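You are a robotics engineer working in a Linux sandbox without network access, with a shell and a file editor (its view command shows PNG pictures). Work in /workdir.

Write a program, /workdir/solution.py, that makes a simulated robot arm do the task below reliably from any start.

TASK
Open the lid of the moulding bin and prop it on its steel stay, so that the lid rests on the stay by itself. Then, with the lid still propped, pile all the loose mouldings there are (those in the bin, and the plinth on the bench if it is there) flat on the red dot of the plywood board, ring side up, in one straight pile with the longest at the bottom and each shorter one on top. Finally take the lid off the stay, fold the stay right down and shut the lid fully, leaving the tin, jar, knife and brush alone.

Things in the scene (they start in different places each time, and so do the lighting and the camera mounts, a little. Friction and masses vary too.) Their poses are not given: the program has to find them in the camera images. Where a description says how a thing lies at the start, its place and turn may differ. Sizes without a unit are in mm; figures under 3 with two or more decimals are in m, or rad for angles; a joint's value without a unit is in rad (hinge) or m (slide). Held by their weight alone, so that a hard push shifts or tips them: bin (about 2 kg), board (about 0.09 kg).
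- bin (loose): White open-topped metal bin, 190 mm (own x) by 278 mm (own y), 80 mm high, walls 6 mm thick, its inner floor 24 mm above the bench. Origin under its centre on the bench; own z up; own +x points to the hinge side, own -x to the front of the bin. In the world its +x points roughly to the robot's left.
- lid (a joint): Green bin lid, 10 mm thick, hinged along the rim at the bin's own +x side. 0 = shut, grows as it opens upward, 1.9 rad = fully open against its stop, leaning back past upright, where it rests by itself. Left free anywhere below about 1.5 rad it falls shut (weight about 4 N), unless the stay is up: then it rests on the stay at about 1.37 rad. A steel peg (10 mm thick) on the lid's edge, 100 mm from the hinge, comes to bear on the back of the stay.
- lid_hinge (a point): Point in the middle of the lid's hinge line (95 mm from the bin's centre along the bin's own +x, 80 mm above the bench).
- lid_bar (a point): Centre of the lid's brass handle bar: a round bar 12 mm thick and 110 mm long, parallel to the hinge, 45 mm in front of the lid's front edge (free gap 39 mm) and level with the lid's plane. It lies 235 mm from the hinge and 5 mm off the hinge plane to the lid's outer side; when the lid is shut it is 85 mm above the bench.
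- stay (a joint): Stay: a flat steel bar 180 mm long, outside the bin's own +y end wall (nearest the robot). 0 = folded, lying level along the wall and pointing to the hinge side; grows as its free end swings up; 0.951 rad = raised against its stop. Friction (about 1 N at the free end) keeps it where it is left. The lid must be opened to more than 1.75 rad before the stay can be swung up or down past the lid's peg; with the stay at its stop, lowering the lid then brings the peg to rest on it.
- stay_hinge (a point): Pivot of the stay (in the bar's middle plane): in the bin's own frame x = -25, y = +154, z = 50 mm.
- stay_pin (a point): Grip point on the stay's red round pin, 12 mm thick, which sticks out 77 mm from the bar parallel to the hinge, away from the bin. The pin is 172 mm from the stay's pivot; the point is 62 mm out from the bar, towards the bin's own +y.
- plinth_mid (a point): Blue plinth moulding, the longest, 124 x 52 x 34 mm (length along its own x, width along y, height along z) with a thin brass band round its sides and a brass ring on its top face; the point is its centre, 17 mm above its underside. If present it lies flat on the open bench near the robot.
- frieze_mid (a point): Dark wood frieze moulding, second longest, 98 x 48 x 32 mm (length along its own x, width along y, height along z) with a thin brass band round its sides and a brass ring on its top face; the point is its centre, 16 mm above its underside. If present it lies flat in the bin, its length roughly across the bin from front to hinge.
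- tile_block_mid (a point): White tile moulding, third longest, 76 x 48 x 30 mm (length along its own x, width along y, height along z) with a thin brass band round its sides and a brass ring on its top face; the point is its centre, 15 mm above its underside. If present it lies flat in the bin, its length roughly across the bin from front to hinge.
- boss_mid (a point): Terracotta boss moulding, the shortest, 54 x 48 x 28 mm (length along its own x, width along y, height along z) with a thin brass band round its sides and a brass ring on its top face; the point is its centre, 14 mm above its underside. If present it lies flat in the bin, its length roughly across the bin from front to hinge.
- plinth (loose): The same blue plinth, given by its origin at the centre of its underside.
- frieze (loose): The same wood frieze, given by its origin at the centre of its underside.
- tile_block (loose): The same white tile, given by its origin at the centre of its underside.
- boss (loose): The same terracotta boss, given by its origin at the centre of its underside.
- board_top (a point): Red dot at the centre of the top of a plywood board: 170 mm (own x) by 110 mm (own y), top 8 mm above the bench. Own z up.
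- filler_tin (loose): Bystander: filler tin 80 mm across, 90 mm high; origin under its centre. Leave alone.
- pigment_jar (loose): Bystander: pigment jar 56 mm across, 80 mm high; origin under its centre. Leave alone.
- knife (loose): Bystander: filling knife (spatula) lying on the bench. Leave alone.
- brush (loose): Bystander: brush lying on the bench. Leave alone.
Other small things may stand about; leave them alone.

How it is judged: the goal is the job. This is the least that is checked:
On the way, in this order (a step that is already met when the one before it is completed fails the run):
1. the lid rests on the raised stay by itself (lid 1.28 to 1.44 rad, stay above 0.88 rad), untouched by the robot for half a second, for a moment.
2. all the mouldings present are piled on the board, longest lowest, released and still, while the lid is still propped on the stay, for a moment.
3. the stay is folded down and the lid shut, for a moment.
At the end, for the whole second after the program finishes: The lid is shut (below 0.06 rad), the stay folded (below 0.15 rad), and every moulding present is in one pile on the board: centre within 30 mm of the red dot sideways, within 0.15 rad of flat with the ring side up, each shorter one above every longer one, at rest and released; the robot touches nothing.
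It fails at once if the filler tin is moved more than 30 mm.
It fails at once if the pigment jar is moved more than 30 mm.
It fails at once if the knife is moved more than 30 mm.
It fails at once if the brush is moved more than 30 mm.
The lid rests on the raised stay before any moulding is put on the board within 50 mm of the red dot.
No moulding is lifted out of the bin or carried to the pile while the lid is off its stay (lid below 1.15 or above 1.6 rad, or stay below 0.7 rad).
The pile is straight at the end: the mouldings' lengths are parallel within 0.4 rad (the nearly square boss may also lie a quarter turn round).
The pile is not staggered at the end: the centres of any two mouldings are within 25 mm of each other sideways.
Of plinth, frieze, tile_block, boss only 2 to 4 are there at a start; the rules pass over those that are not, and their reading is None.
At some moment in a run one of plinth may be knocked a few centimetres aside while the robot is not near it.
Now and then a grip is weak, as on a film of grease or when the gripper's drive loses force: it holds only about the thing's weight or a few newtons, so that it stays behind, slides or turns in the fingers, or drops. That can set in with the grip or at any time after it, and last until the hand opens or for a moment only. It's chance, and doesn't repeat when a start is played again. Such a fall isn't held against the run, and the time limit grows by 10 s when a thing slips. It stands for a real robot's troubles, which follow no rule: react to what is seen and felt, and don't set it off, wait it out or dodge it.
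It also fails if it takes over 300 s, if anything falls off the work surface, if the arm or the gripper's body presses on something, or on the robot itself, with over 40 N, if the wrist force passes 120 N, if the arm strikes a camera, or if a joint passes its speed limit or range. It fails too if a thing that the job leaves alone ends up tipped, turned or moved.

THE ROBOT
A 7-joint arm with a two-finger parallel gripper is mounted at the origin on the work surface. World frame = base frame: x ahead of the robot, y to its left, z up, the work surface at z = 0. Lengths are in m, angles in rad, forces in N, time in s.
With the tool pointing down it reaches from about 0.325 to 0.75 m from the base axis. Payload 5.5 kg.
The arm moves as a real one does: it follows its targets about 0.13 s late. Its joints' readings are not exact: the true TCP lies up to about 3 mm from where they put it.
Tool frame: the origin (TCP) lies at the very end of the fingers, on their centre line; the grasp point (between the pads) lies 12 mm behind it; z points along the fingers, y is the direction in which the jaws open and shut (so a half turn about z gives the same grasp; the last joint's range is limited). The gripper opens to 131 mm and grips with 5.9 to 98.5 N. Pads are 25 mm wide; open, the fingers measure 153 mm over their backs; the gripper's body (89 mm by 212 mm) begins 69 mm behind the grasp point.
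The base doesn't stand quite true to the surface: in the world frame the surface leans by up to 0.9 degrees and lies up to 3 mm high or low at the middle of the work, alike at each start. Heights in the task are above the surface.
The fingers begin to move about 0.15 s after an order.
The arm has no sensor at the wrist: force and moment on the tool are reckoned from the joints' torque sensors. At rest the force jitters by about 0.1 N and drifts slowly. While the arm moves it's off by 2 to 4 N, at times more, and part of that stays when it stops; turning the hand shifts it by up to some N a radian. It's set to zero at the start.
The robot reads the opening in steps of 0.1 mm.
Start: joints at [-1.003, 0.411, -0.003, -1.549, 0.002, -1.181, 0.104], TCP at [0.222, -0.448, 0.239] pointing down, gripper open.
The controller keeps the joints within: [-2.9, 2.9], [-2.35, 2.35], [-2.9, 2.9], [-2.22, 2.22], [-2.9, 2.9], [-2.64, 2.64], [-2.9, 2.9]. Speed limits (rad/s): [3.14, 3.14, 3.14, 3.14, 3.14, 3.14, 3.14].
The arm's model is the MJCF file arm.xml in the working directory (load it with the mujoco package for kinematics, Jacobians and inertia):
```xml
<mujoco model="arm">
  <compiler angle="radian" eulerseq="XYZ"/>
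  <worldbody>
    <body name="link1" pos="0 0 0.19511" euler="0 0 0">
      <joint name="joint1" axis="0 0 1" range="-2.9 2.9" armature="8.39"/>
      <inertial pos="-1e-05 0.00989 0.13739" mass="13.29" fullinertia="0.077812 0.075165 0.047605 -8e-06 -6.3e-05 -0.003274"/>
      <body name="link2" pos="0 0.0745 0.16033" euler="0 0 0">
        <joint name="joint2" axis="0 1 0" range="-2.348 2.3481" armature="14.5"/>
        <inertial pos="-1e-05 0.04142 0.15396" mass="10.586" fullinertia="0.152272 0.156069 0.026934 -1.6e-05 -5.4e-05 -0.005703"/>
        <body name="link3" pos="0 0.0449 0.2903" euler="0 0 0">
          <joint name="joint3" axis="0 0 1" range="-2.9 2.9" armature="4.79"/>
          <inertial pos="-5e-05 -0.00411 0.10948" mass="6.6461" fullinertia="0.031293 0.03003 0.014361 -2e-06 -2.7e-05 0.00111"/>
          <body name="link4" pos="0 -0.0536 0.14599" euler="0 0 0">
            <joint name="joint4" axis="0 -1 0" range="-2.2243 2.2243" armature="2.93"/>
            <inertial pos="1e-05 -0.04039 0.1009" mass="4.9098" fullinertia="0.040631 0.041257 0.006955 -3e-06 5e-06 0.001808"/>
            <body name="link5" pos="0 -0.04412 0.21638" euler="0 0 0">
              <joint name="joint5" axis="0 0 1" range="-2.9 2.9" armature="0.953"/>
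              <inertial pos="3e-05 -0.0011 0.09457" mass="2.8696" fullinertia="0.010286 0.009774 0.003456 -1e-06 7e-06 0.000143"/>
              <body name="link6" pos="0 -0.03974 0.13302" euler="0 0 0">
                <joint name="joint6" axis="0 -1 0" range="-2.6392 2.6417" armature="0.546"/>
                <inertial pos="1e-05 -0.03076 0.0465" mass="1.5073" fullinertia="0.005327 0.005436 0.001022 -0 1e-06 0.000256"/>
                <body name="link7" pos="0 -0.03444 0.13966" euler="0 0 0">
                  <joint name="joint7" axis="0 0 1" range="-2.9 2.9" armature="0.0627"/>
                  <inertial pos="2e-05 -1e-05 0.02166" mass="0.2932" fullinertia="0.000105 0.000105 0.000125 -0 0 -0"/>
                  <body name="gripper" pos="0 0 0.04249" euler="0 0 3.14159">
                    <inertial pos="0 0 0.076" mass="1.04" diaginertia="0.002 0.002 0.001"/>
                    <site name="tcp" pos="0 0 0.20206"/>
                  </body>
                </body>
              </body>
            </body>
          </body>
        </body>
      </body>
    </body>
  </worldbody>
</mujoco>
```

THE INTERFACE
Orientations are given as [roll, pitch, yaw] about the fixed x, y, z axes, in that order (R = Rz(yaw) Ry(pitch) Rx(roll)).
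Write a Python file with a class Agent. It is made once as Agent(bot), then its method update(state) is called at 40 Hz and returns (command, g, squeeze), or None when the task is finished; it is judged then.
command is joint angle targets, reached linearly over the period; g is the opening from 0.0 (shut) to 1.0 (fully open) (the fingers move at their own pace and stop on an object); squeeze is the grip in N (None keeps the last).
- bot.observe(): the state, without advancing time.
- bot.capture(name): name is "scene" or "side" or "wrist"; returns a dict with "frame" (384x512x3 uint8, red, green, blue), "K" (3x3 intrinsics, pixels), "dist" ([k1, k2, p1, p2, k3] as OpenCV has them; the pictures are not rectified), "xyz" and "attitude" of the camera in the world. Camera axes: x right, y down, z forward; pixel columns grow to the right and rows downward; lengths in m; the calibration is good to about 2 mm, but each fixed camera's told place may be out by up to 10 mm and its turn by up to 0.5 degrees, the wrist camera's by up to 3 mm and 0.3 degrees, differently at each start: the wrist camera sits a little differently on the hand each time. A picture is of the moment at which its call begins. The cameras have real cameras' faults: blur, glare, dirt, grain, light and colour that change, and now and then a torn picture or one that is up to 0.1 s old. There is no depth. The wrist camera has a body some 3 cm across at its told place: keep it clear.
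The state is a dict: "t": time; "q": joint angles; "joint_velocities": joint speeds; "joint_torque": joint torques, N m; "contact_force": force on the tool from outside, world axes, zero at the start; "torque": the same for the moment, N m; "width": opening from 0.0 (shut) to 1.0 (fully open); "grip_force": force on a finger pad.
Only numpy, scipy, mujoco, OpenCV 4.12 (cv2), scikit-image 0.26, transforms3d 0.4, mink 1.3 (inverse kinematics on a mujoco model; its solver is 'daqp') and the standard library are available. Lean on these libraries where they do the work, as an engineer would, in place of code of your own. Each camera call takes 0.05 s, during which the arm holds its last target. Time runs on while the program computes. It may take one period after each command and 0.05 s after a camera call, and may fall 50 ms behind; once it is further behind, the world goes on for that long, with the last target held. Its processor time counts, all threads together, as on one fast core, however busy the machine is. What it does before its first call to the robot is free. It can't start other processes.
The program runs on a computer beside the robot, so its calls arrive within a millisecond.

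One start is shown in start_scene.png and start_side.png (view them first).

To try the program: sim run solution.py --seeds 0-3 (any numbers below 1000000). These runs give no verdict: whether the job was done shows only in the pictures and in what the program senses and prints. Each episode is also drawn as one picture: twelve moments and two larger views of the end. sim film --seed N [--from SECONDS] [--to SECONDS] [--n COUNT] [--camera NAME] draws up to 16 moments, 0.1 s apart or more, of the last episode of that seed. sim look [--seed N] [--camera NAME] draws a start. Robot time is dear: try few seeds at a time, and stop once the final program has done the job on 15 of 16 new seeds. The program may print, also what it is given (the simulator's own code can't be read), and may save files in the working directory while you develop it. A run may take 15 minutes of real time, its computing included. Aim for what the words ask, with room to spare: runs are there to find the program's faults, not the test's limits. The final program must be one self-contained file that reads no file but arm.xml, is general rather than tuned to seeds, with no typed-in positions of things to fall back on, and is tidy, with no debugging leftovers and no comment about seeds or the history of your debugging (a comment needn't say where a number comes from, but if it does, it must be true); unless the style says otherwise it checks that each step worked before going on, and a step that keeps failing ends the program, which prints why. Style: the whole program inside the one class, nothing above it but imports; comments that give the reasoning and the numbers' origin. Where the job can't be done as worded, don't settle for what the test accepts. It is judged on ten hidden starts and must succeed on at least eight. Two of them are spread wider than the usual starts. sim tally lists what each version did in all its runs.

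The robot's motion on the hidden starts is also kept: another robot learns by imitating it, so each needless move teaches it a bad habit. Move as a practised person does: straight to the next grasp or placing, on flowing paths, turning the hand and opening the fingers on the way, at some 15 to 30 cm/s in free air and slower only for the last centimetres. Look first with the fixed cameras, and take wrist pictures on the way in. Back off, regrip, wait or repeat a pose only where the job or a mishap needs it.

View /workdir/start_scene.png

View /workdir/start_side.png

```bash
cd /workdir; ls -la; sim --help; nproc; python -V; free -g
```

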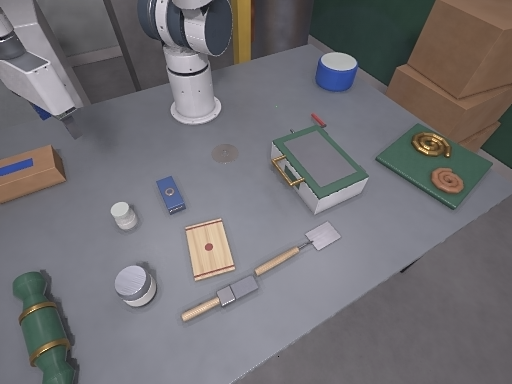

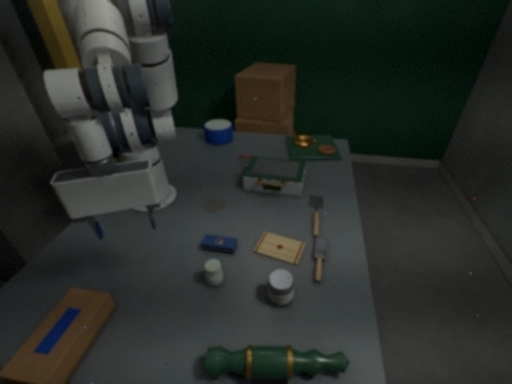

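```text
total 456
drwxr-xr-x  3 agent agent   4096 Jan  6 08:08 .
drwxr-xr-x 23 root  root    4096 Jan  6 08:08 ..
-rw-r--r--  1 agent agent   2440 Jan  1  1970 arm.xml
drwxr-xr-x  2 agent agent   4096 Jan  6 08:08 pics
-rw-r--r--  1 agent agent 203752 Jan  1  1970 start_scene.png
-rw-r--r--  1 agent agent 245055 Jan  1  1970 start_side.png
usage: sim [-h] {run,look,film,tally} ...

positional arguments:
  {run,look,film,tally}

options:
  -h, --help            show this help message and exit
4
Python 3.13.15
               total        used        free      shared  buff/cache   available
Mem:               7           0           6           0           0           7
Swap:              0           0           0
```

```bash
cd /workdir; ls -la pics; for c in run look film tally; do sim $c --help; done; sim tally; pip list 2>/dev/null; which gcc g++ cc; lscpu | grep -E "Model name|Flags" | cut -c1-600
```

```text
total 8
drwxr-xr-x 2 agent agent 4096 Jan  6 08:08 .
drwxr-xr-x 3 agent agent 4096 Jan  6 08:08 ..
usage: sim run [-h] [--seeds SEEDS] [--film] program

positional arguments:
  program

options:
  -h, --help     show this help message and exit
  --seeds SEEDS
  --film
usage: sim look [-h] [--seed SEED] [--camera CAMERA]

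options:
  -h, --help       show this help message and exit
  --seed SEED
  --camera CAMERA
usage: sim film [-h] [--seed SEED] [--from START] [--to STOP] [--n N]
                [--camera CAMERA]

options:
  -h, --help       show this help message and exit
  --seed SEED
  --from START
  --to STOP
  --n N
  --camera CAMERA
usage: sim tally [-h] [program]

positional arguments:
  program

options:
  -h, --help  show this help message and exit
no runs yet
which: no gcc in (/usr/local/sbin:/usr/local/bin:/usr/sbin:/usr/bin:/sbin:/bin)
which: no g++ in (/usr/local/sbin:/usr/local/bin:/usr/sbin:/usr/bin:/sbin:/bin)
which: no cc in (/usr/local/sbin:/usr/local/bin:/usr/sbin:/usr/bin:/sbin:/bin)
bash: lscpu: command not found
```

```bash
cd /workdir; sim look --seed 1; sim look --seed 2 --camera side; sim look --seed 1 --camera wrist; ls -la pics . ; python -c "
import sys,importlib.metadata as m
print([(d.name,d.version) for d in m.distributions()])"
```

```text
picture: /workdir/pics/look_1.png
picture: /workdir/pics/look_2.png
picture: /workdir/pics/look_3.png
.:
total 456
drwxr-xr-x  3 agent agent   4096 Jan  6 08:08 .
drwxr-xr-x 23 root  root    4096 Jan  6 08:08 ..
-rw-r--r--  1 agent agent   2440 Jan  1  1970 arm.xml
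drwxr-xr-x  2 agent agent   4096 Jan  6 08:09 pics
-rw-r--r--  1 agent agent 203752 Jan  1  1970 start_scene.png
-rw-r--r--  1 agent agent 245055 Jan  1  1970 start_side.png

pics:
total 728
drwxr-xr-x 2 agent agent   4096 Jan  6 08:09 .
drwxr-xr-x 3 agent agent   4096 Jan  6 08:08 ..
-rw-r--r-- 1 agent agent 219280 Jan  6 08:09 look_1.png
-rw-r--r-- 1 agent agent 246480 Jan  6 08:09 look_2.png
-rw-r--r-- 1 agent agent 265357 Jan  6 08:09 look_3.png
[('transforms3d', '0.4.2'), ('tifffile', '2026.10.15'), ('packaging', '26.3'), ('lazy-loader', '0.6'), ('mink', '1.3.0'), ('scikit-image', '0.26.0'), ('opencv-python-headless', '4.12.0.88'), ('daqp', '0.11.0'), ('ImageIO', '2.38.1'), ('networkx', '3.7'), ('pyflakes', '4.1.0'), ('qpsolvers', '4.13.0'), ('typing_extensions', '4.16.0'), ('PyOpenGL', '3.1.10'), ('scipy', '1.16.1'), ('pillow', '12.3.0'), ('fsspec', '2024.12.0'), ('numpy', '2.3.5'), ('absl-py', '2.2.2'), ('glfw', '2.10.0'), ('mujoco', '3.10.0'), ('etils', '1.12.0'), ('typing_extensions', '4.15.0'), ('importlib_resources', '6.4.4'), ('zipp', '3.21.0')]
```

View /workdir/pics/look_1.png

View /workdir/pics/look_2.png

View /workdir/pics/look_3.png

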